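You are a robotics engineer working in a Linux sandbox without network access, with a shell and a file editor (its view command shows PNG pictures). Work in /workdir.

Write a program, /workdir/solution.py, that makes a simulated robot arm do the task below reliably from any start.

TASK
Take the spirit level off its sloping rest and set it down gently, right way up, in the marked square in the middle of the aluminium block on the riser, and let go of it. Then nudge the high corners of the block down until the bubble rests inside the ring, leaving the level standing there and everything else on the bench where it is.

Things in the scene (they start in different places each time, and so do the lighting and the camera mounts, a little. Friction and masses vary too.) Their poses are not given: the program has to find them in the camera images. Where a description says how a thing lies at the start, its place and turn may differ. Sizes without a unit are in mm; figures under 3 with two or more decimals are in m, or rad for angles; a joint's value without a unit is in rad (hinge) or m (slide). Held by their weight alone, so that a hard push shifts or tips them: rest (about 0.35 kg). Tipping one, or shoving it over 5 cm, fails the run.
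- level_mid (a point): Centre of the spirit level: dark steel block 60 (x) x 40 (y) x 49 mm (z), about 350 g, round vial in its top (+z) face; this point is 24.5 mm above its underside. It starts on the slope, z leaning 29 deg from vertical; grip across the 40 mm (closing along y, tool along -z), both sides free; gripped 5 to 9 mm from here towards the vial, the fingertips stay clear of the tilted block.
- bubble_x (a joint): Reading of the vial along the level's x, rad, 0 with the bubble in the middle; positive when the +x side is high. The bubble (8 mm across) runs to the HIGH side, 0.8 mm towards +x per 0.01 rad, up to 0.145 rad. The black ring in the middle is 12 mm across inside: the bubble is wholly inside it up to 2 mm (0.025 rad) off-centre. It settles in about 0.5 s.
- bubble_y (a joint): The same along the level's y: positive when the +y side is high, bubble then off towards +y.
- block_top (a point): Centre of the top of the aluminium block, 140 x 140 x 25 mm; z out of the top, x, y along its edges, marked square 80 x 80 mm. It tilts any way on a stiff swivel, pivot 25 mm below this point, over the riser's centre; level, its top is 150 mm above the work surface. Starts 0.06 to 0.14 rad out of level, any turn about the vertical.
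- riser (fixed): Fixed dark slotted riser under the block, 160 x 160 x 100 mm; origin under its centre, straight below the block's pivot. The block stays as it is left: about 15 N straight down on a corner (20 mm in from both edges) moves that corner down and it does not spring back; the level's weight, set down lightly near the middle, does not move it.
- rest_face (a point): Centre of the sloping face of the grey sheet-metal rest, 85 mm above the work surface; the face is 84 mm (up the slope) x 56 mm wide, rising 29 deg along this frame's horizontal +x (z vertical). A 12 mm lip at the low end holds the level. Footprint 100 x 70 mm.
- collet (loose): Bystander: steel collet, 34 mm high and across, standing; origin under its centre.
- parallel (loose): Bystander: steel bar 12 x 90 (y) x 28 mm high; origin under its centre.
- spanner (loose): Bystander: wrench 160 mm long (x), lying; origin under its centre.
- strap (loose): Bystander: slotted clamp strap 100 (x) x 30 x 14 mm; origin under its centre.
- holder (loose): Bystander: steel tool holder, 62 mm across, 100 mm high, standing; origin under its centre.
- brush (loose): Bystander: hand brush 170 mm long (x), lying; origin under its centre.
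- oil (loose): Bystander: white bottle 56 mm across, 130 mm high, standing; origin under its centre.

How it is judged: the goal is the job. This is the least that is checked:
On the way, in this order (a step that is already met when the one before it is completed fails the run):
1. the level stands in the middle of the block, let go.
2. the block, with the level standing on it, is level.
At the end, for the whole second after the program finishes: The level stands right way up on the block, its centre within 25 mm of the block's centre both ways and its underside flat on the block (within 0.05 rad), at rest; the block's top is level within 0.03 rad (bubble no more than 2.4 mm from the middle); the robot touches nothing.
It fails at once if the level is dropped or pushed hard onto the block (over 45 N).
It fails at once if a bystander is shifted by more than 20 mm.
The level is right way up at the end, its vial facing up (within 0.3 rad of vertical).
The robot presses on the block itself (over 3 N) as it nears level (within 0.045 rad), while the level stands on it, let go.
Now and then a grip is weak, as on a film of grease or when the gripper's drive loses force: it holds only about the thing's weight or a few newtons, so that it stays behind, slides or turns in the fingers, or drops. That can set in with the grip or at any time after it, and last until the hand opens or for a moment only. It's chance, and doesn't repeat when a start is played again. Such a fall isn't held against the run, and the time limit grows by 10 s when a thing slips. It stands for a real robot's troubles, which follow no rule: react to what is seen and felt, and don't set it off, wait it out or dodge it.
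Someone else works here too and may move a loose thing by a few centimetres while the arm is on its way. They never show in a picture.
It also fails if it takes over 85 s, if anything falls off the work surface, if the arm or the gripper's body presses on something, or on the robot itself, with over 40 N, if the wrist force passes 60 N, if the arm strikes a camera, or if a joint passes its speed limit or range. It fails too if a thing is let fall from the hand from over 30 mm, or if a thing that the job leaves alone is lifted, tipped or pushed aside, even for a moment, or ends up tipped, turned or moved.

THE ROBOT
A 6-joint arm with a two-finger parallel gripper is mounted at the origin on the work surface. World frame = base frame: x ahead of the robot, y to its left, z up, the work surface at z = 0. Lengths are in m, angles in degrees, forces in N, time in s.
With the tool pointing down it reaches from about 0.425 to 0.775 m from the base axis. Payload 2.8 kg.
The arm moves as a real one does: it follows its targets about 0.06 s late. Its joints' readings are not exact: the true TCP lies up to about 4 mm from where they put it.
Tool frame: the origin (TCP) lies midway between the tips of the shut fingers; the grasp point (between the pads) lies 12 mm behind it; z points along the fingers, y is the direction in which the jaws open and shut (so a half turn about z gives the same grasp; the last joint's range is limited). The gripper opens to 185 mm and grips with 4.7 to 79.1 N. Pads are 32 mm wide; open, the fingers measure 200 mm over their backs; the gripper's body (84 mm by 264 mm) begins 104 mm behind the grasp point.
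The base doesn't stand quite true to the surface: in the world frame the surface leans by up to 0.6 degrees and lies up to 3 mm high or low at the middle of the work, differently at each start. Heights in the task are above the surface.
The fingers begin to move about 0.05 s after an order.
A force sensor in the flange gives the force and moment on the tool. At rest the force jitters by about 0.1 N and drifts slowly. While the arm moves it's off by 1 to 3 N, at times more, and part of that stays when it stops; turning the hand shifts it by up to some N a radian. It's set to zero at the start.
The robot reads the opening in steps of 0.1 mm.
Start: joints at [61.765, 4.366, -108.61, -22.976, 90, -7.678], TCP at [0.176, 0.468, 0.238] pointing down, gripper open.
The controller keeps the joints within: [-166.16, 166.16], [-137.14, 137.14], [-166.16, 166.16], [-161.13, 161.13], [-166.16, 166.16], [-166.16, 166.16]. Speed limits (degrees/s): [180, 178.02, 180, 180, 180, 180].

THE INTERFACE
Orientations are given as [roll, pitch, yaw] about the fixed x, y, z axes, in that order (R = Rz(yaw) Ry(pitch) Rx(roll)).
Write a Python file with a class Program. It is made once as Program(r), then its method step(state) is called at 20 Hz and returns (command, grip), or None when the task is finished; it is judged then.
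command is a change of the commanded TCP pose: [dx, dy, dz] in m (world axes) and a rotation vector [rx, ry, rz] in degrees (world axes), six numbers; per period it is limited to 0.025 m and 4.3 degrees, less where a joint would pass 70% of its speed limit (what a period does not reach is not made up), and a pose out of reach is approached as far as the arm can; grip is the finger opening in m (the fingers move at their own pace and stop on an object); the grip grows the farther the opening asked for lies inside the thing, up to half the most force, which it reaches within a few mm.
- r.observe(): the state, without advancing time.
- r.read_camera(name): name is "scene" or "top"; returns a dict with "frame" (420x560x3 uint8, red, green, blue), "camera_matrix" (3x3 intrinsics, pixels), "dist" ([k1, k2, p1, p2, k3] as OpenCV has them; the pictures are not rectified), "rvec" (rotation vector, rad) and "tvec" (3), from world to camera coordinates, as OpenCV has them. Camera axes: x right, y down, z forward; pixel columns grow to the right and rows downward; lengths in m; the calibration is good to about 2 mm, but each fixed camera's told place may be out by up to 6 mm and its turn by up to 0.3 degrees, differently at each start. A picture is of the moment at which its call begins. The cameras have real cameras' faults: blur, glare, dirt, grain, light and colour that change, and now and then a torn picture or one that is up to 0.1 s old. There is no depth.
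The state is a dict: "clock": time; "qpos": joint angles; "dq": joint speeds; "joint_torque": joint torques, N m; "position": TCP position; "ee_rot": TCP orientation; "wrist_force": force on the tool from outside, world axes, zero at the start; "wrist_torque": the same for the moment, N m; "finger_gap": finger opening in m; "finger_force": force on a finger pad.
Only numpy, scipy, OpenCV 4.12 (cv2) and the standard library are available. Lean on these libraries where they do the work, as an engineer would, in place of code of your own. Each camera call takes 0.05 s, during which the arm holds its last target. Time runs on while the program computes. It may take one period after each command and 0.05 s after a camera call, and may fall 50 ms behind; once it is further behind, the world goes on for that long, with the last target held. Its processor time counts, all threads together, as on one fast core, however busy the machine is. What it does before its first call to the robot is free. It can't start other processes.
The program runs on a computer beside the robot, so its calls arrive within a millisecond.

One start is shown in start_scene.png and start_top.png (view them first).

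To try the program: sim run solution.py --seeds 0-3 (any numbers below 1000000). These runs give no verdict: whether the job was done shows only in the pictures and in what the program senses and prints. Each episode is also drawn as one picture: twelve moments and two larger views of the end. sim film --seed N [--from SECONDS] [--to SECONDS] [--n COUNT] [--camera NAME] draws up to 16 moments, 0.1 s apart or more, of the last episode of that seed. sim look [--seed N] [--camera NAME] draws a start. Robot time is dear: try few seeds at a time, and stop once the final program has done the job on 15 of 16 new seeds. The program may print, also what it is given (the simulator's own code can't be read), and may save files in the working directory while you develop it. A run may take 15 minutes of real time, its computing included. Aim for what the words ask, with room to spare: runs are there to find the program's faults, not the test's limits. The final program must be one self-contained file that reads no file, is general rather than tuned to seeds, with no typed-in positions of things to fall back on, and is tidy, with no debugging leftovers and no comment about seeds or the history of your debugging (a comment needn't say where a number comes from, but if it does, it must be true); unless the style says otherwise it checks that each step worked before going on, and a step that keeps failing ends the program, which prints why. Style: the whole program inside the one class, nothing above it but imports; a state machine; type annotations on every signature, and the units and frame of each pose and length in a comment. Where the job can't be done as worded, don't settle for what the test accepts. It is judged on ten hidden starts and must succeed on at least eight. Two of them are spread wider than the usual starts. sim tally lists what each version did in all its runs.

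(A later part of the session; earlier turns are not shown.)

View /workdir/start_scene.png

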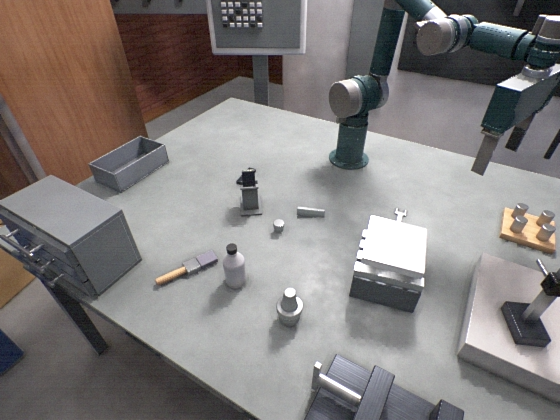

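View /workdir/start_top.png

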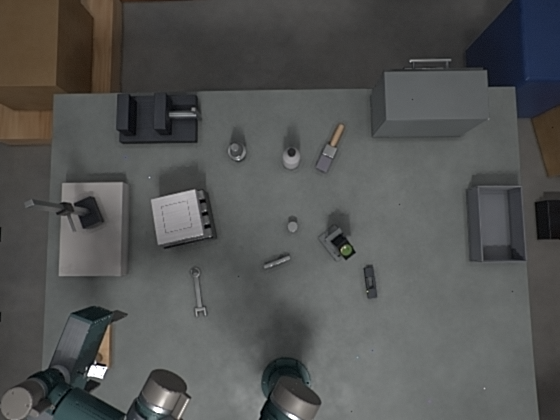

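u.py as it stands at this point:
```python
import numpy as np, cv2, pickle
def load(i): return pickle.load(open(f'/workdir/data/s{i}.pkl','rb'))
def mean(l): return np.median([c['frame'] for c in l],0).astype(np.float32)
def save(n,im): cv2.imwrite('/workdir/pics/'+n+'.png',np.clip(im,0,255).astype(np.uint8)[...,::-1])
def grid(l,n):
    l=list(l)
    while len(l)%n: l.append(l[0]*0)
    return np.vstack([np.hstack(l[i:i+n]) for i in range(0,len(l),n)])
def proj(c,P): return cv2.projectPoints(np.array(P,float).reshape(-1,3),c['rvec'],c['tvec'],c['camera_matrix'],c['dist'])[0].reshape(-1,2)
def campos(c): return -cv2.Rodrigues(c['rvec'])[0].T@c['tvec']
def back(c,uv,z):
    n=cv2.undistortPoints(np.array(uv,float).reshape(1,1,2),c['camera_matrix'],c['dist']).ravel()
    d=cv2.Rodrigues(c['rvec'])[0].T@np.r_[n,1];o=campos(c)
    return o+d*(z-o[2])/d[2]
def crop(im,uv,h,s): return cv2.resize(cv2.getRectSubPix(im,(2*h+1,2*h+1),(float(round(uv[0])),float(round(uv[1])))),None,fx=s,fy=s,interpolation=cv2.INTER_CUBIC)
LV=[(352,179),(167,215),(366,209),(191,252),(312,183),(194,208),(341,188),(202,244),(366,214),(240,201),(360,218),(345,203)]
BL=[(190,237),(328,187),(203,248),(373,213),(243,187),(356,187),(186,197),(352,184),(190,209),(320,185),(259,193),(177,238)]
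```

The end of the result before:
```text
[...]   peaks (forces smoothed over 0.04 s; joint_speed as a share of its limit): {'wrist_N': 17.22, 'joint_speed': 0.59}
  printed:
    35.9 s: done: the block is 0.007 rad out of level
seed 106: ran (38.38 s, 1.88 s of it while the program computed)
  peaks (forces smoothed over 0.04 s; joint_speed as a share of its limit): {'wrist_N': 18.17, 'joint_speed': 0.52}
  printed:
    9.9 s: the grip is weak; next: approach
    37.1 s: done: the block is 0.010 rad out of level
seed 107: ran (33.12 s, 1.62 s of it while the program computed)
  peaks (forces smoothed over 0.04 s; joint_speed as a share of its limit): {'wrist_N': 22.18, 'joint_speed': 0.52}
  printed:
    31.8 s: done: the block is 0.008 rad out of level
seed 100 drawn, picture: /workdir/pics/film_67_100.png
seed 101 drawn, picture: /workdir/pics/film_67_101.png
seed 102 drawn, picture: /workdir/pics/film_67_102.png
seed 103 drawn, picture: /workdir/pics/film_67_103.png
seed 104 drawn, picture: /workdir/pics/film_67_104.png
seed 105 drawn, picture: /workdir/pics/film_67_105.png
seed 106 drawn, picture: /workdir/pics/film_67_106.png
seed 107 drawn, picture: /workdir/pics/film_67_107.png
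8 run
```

```bash
cd /workdir; sim run solution.py --seeds 108-115 | grep -v drawn; python3 - <<'E'
from u import *
import glob
o=[];z=[]
for s in range(100,116):
    im=cv2.imread(sorted(glob.glob(f'pics/film_*_{s}.png'))[-1])[...,::-1].astype(np.float32)[675:,:600].copy()
    g=cv2.GaussianBlur(np.minimum(im[...,1]-im[...,2],2*(im[...,1]-im[...,0])),(0,0),3);g[:130]=g[310:]=0;g[:,:140]=g[:,460:]=0
    y,x=np.unravel_index(g.argmax(),g.shape);a=cv2.resize(crop(im,(x,y),42,3),(210,210));cv2.putText(a,str(s),(3,15),0,.5,(255,255,0));o+=[a,crop(im,(x,y),10,10)]
save('fit',grid(o,8))
E
```

View /workdir/pics/fit.png

View /workdir/pics/film_67_101.png

```text
seed 108: ran (35.23 s, 1.68 s of it while the program computed)
  peaks (forces smoothed over 0.04 s; joint_speed as a share of its limit): {'wrist_N': 19.56, 'joint_speed': 0.59}
  printed:
    33.9 s: done: the block is 0.004 rad out of level
seed 109: ran (33.39 s, 1.69 s of it while the program computed)
  peaks (forces smoothed over 0.04 s; joint_speed as a share of its limit): {'wrist_N': 21.44, 'joint_speed': 0.47}
  printed:
    32.1 s: done: the block is 0.007 rad out of level
seed 110: ran (40.0 s, 1.9 s of it while the program computed)
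  peaks (forces smoothed over 0.04 s; joint_speed as a share of its limit): {'wrist_N': 21.0, 'joint_speed': 0.58}
  printed:
    38.7 s: done: the block is 0.002 rad out of level
seed 111: ran (39.67 s, 1.92 s of it while the program computed)
  peaks (forces smoothed over 0.04 s; joint_speed as a share of its limit): {'wrist_N': 19.71, 'joint_speed': 0.53}
  printed:
    38.4 s: done: the block is 0.010 rad out of level
seed 112: ran (42.72 s, 1.92 s of it while the program computed)
  peaks (forces smoothed over 0.04 s; joint_speed as a share of its limit): {'wrist_N': 23.19, 'joint_speed': 0.57}
  printed:
    41.4 s: done: the block is 0.007 rad out of level
seed 113: ran (40.06 s, 2.01 s of it while the program computed)
  peaks (forces smoothed over 0.04 s; joint_speed as a share of its limit): {'wrist_N': 17.77, 'joint_speed': 0.54}
  printed:
    38.8 s: done: the block is 0.001 rad out of level
seed 114: ran (59.52 s, 2.32 s of it while the program computed)
  peaks (forces smoothed over 0.04 s; joint_speed as a share of its limit): {'wrist_N': 25.08, 'joint_speed': 0.53}
  printed:
    57.5 s: done: the block is 0.007 rad out of level
seed 115: ran (40.19 s, 1.89 s of it while the program computed)
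  peaks (forces smoothed over 0.04 s; joint_speed as a share of its limit): {'wrist_N': 22.07, 'joint_speed': 0.54}
  printed:
    38.2 s: done: the block is 0.009 rad out of level
8 run
```

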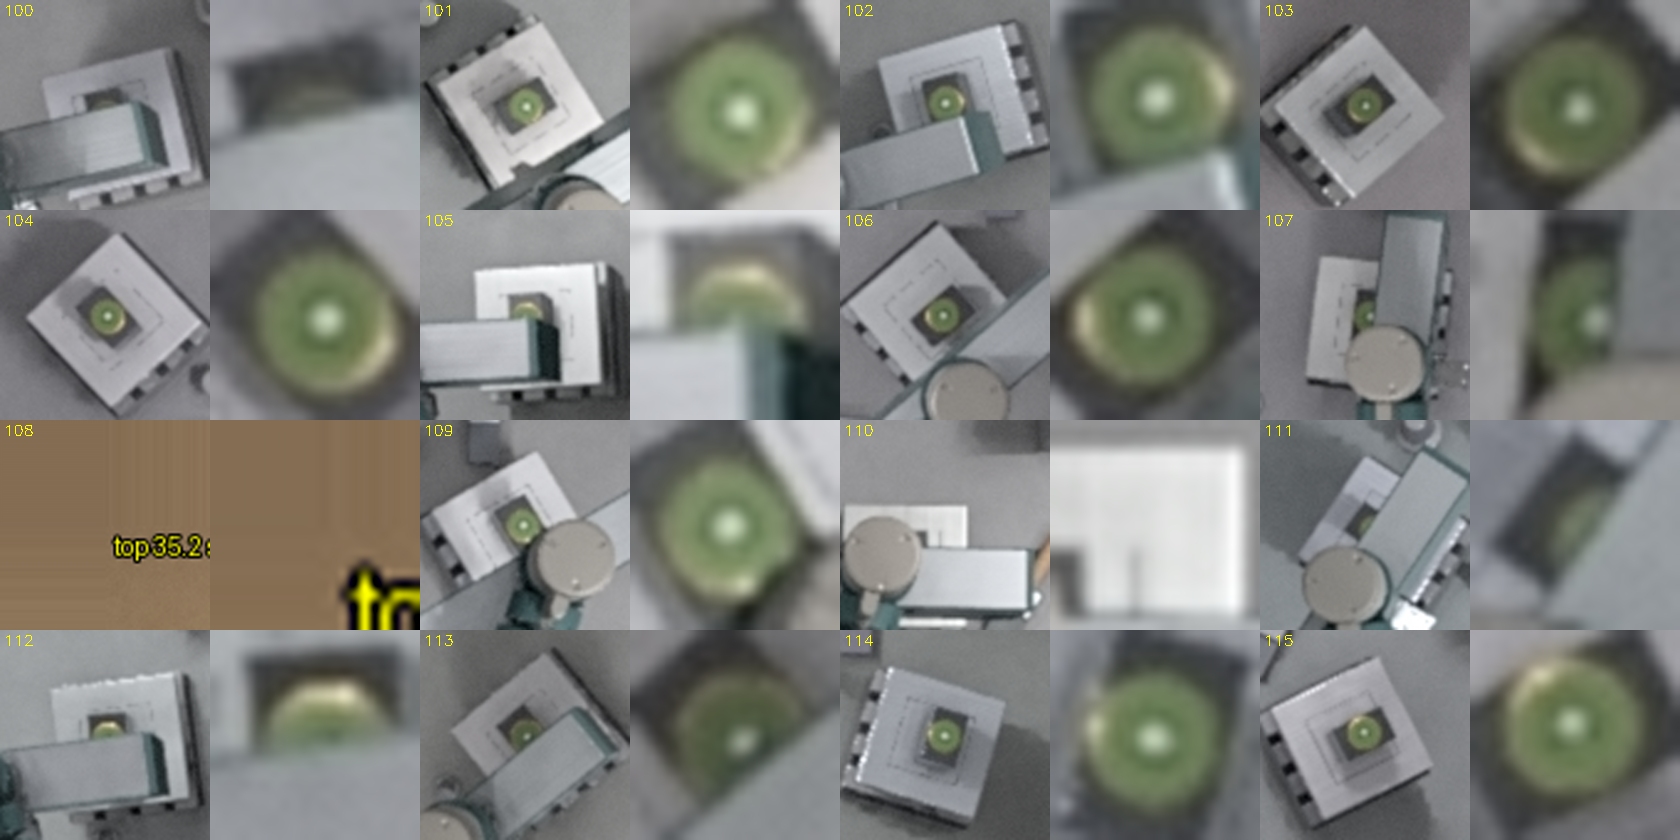

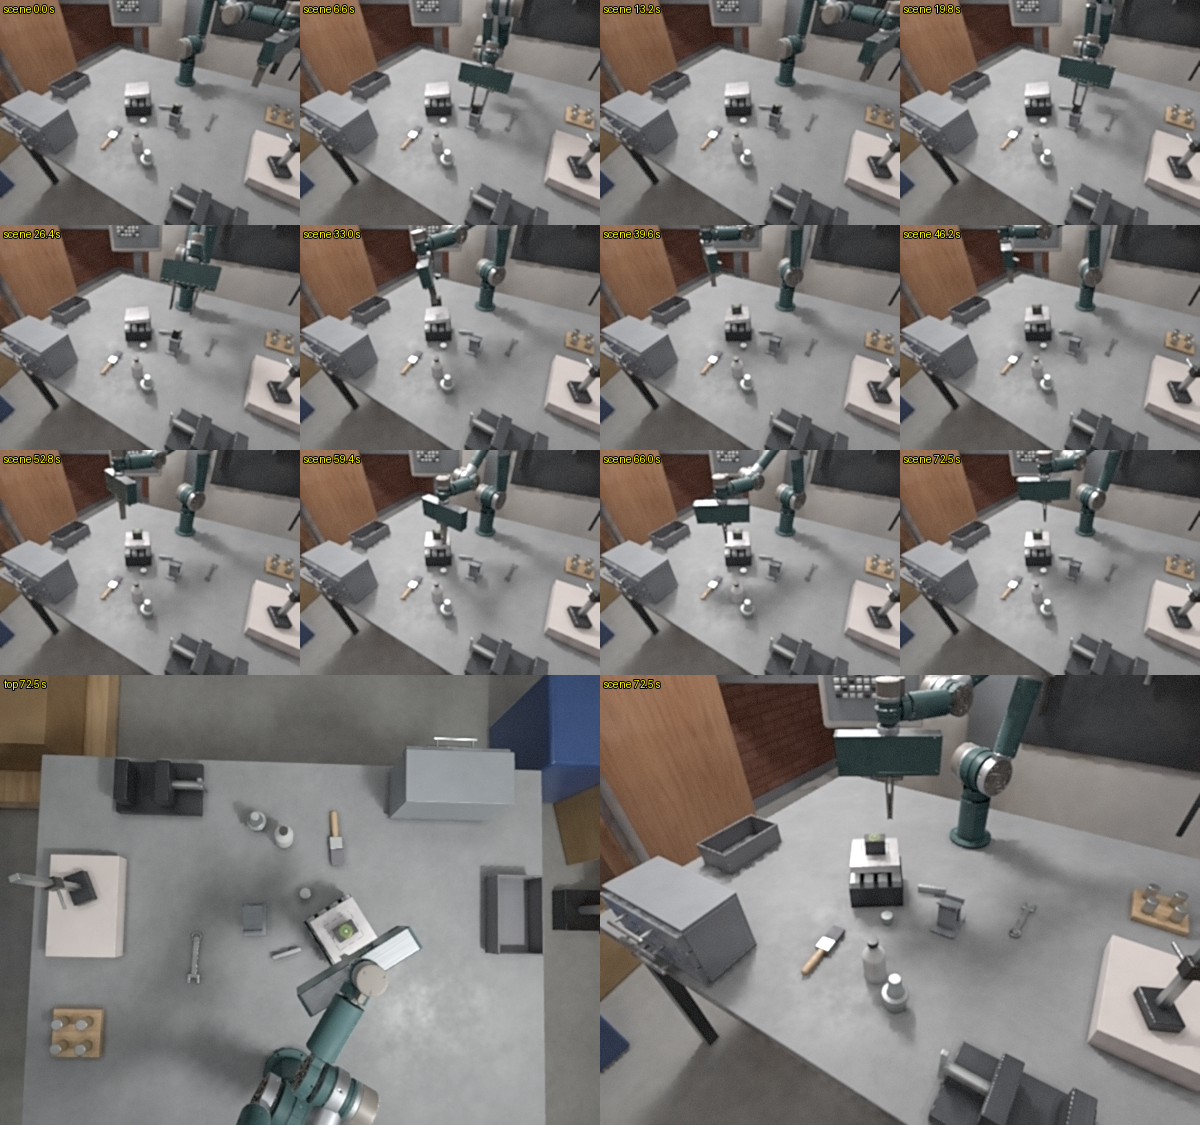

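```bash
cd /workdir; python3 - <<'E'
from u import *
import glob,ast
o=[]
for s in (100,105,107,108,110,111,112,113):
    im=cv2.imread(sorted(glob.glob(f'pics/film_*_{s}.png'))[-1])[...,::-1].astype(np.float32)[675:,600:].copy()
    g=cv2.GaussianBlur(np.minimum(im[...,1]-im[...,2],2*(im[...,1]-im[...,0])),(0,0),2);g[:130]=g[310:]=0;g[:,:140]=g[:,480:]=0
    y,x=np.unravel_index(g.argmax(),g.shape);a=cv2.resize(crop(im,(x,y),52,3),(315,315));cv2.putText(a,str(s),(3,15),0,.5,(255,255,0));o+=[a,crop(im,(x,y),10,15)]
save('fit',grid(o,4))
t=ast.parse(open('solution.py').read());src=open('solution.py').read()
for f in ast.walk(t):
    if isinstance(f,ast.FunctionDef):
        if f.returns is None or any(a.annotation is None and a.arg!='self' for a in f.args.args): print('unannotated',f.name)
        if src.count(f.name)<2 and f.name!='__init__': print('unused',f.name)
print({type(n).__name__ for n in t.body},'seed' in src,'open(' in src)
E
sim tally | tail -20; mkdir -p dev; for f in *.py; do [ $f = solution.py ] || mv $f dev/; done; mv data dev/
```

View /workdir/pics/fit.png

```text
{'ImportFrom', 'ClassDef', 'Import'} False False
version 1, grab.py: 12 runs, on seeds 0-11; peak wrist force 0 N, highest fall 0 mm, largest shift of a thing to be left alone 0 mm
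version 2, ex1.py: 2 runs, on seeds 0-1; peak wrist force 43 N, highest fall 0 mm, largest shift of a thing to be left alone 0 mm
version 3, dev.py: 4 runs, on seeds 2-5; peak wrist force 41 N, highest fall 0 mm, largest shift of a thing to be left alone 1 mm
version 4, dev.py: 6 runs, on seeds 5-10; peak wrist force 22 N, highest fall 0 mm, largest shift of a thing to be left alone 1 mm
version 5, dev.py: 8 runs, on seeds 11-18; peak wrist force 23 N, highest fall 0 mm, largest shift of a thing to be left alone 1 mm
version 6, dev.py: 8 runs, on seeds 15,19-25; peak wrist force 24 N, highest fall 0 mm, largest shift of a thing to be left alone 2 mm
version 7, drop.py: 6 runs, on seeds 30-35; peak wrist force 22 N, highest fall 179 mm, largest shift of a thing to be left alone 9 mm
version 8, drop.py: 8 runs, on seeds 35-42; peak wrist force 28 N, highest fall 185 mm, largest shift of a thing to be left alone 48 mm
version 9, drop.py: 2 runs, on seeds 36,40; peak wrist force 23 N, highest fall 171 mm, largest shift of a thing to be left alone 1 mm
version 10, blind.py: 3 runs, on seeds 13-14,24; peak wrist force 22 N, highest fall 0 mm, largest shift of a thing to be left alone 1 mm
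version 11, solution.py as it stands: 16 runs, on seeds 100-115; peak wrist force 25 N, highest fall 1 mm, largest shift of a thing to be left alone 2 mm
```

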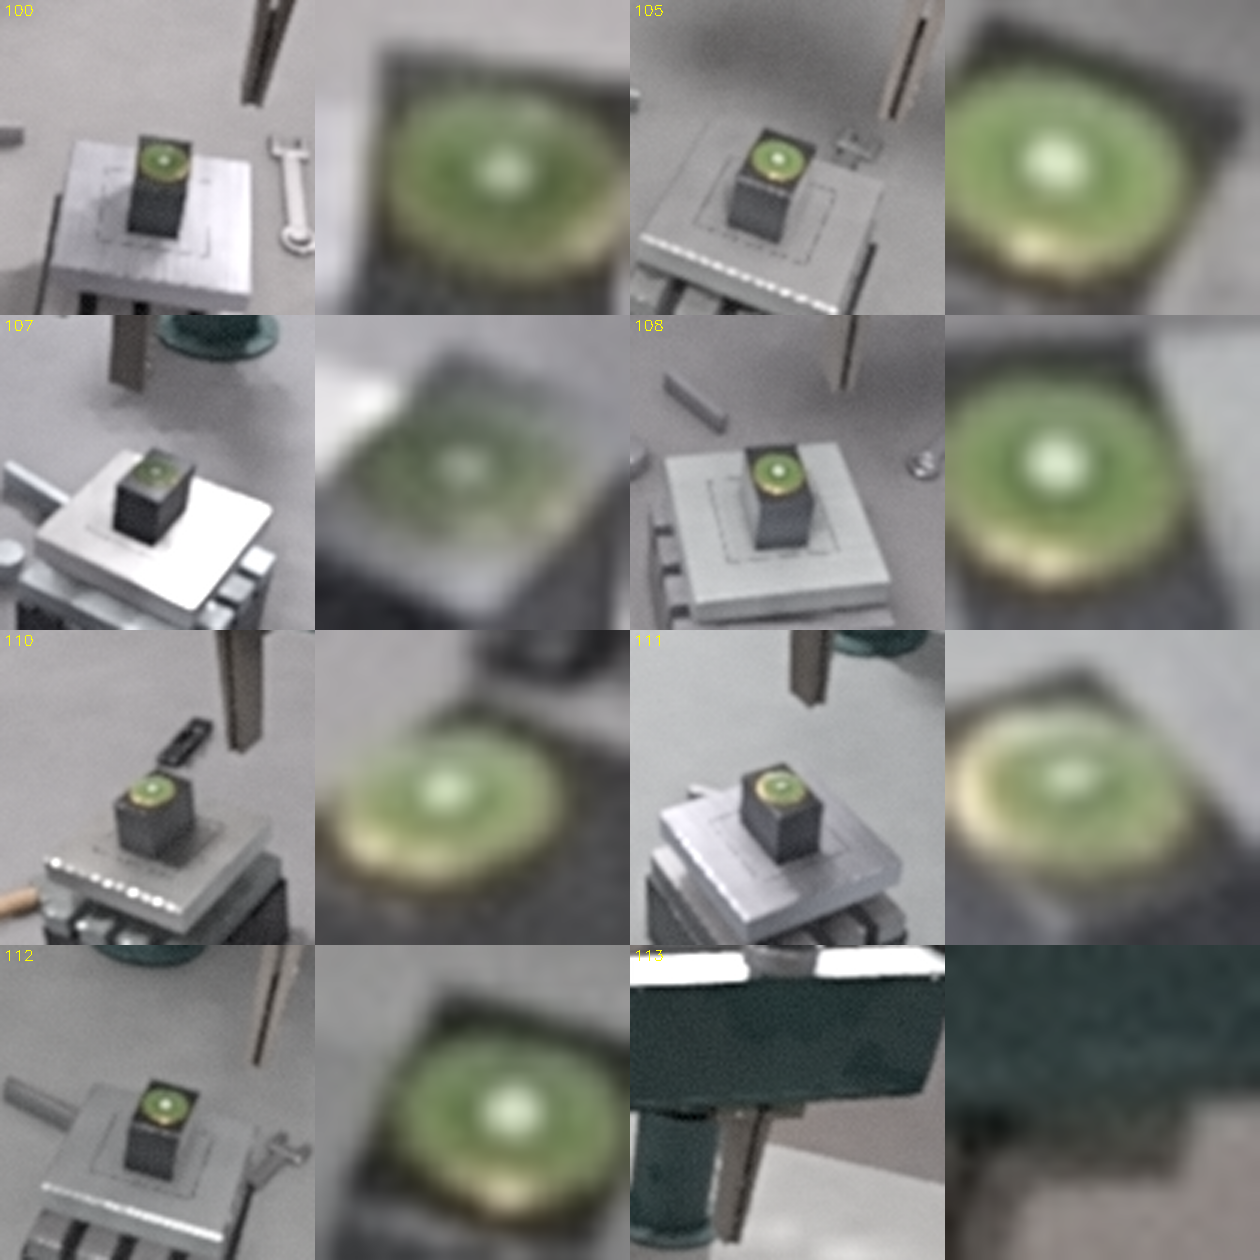

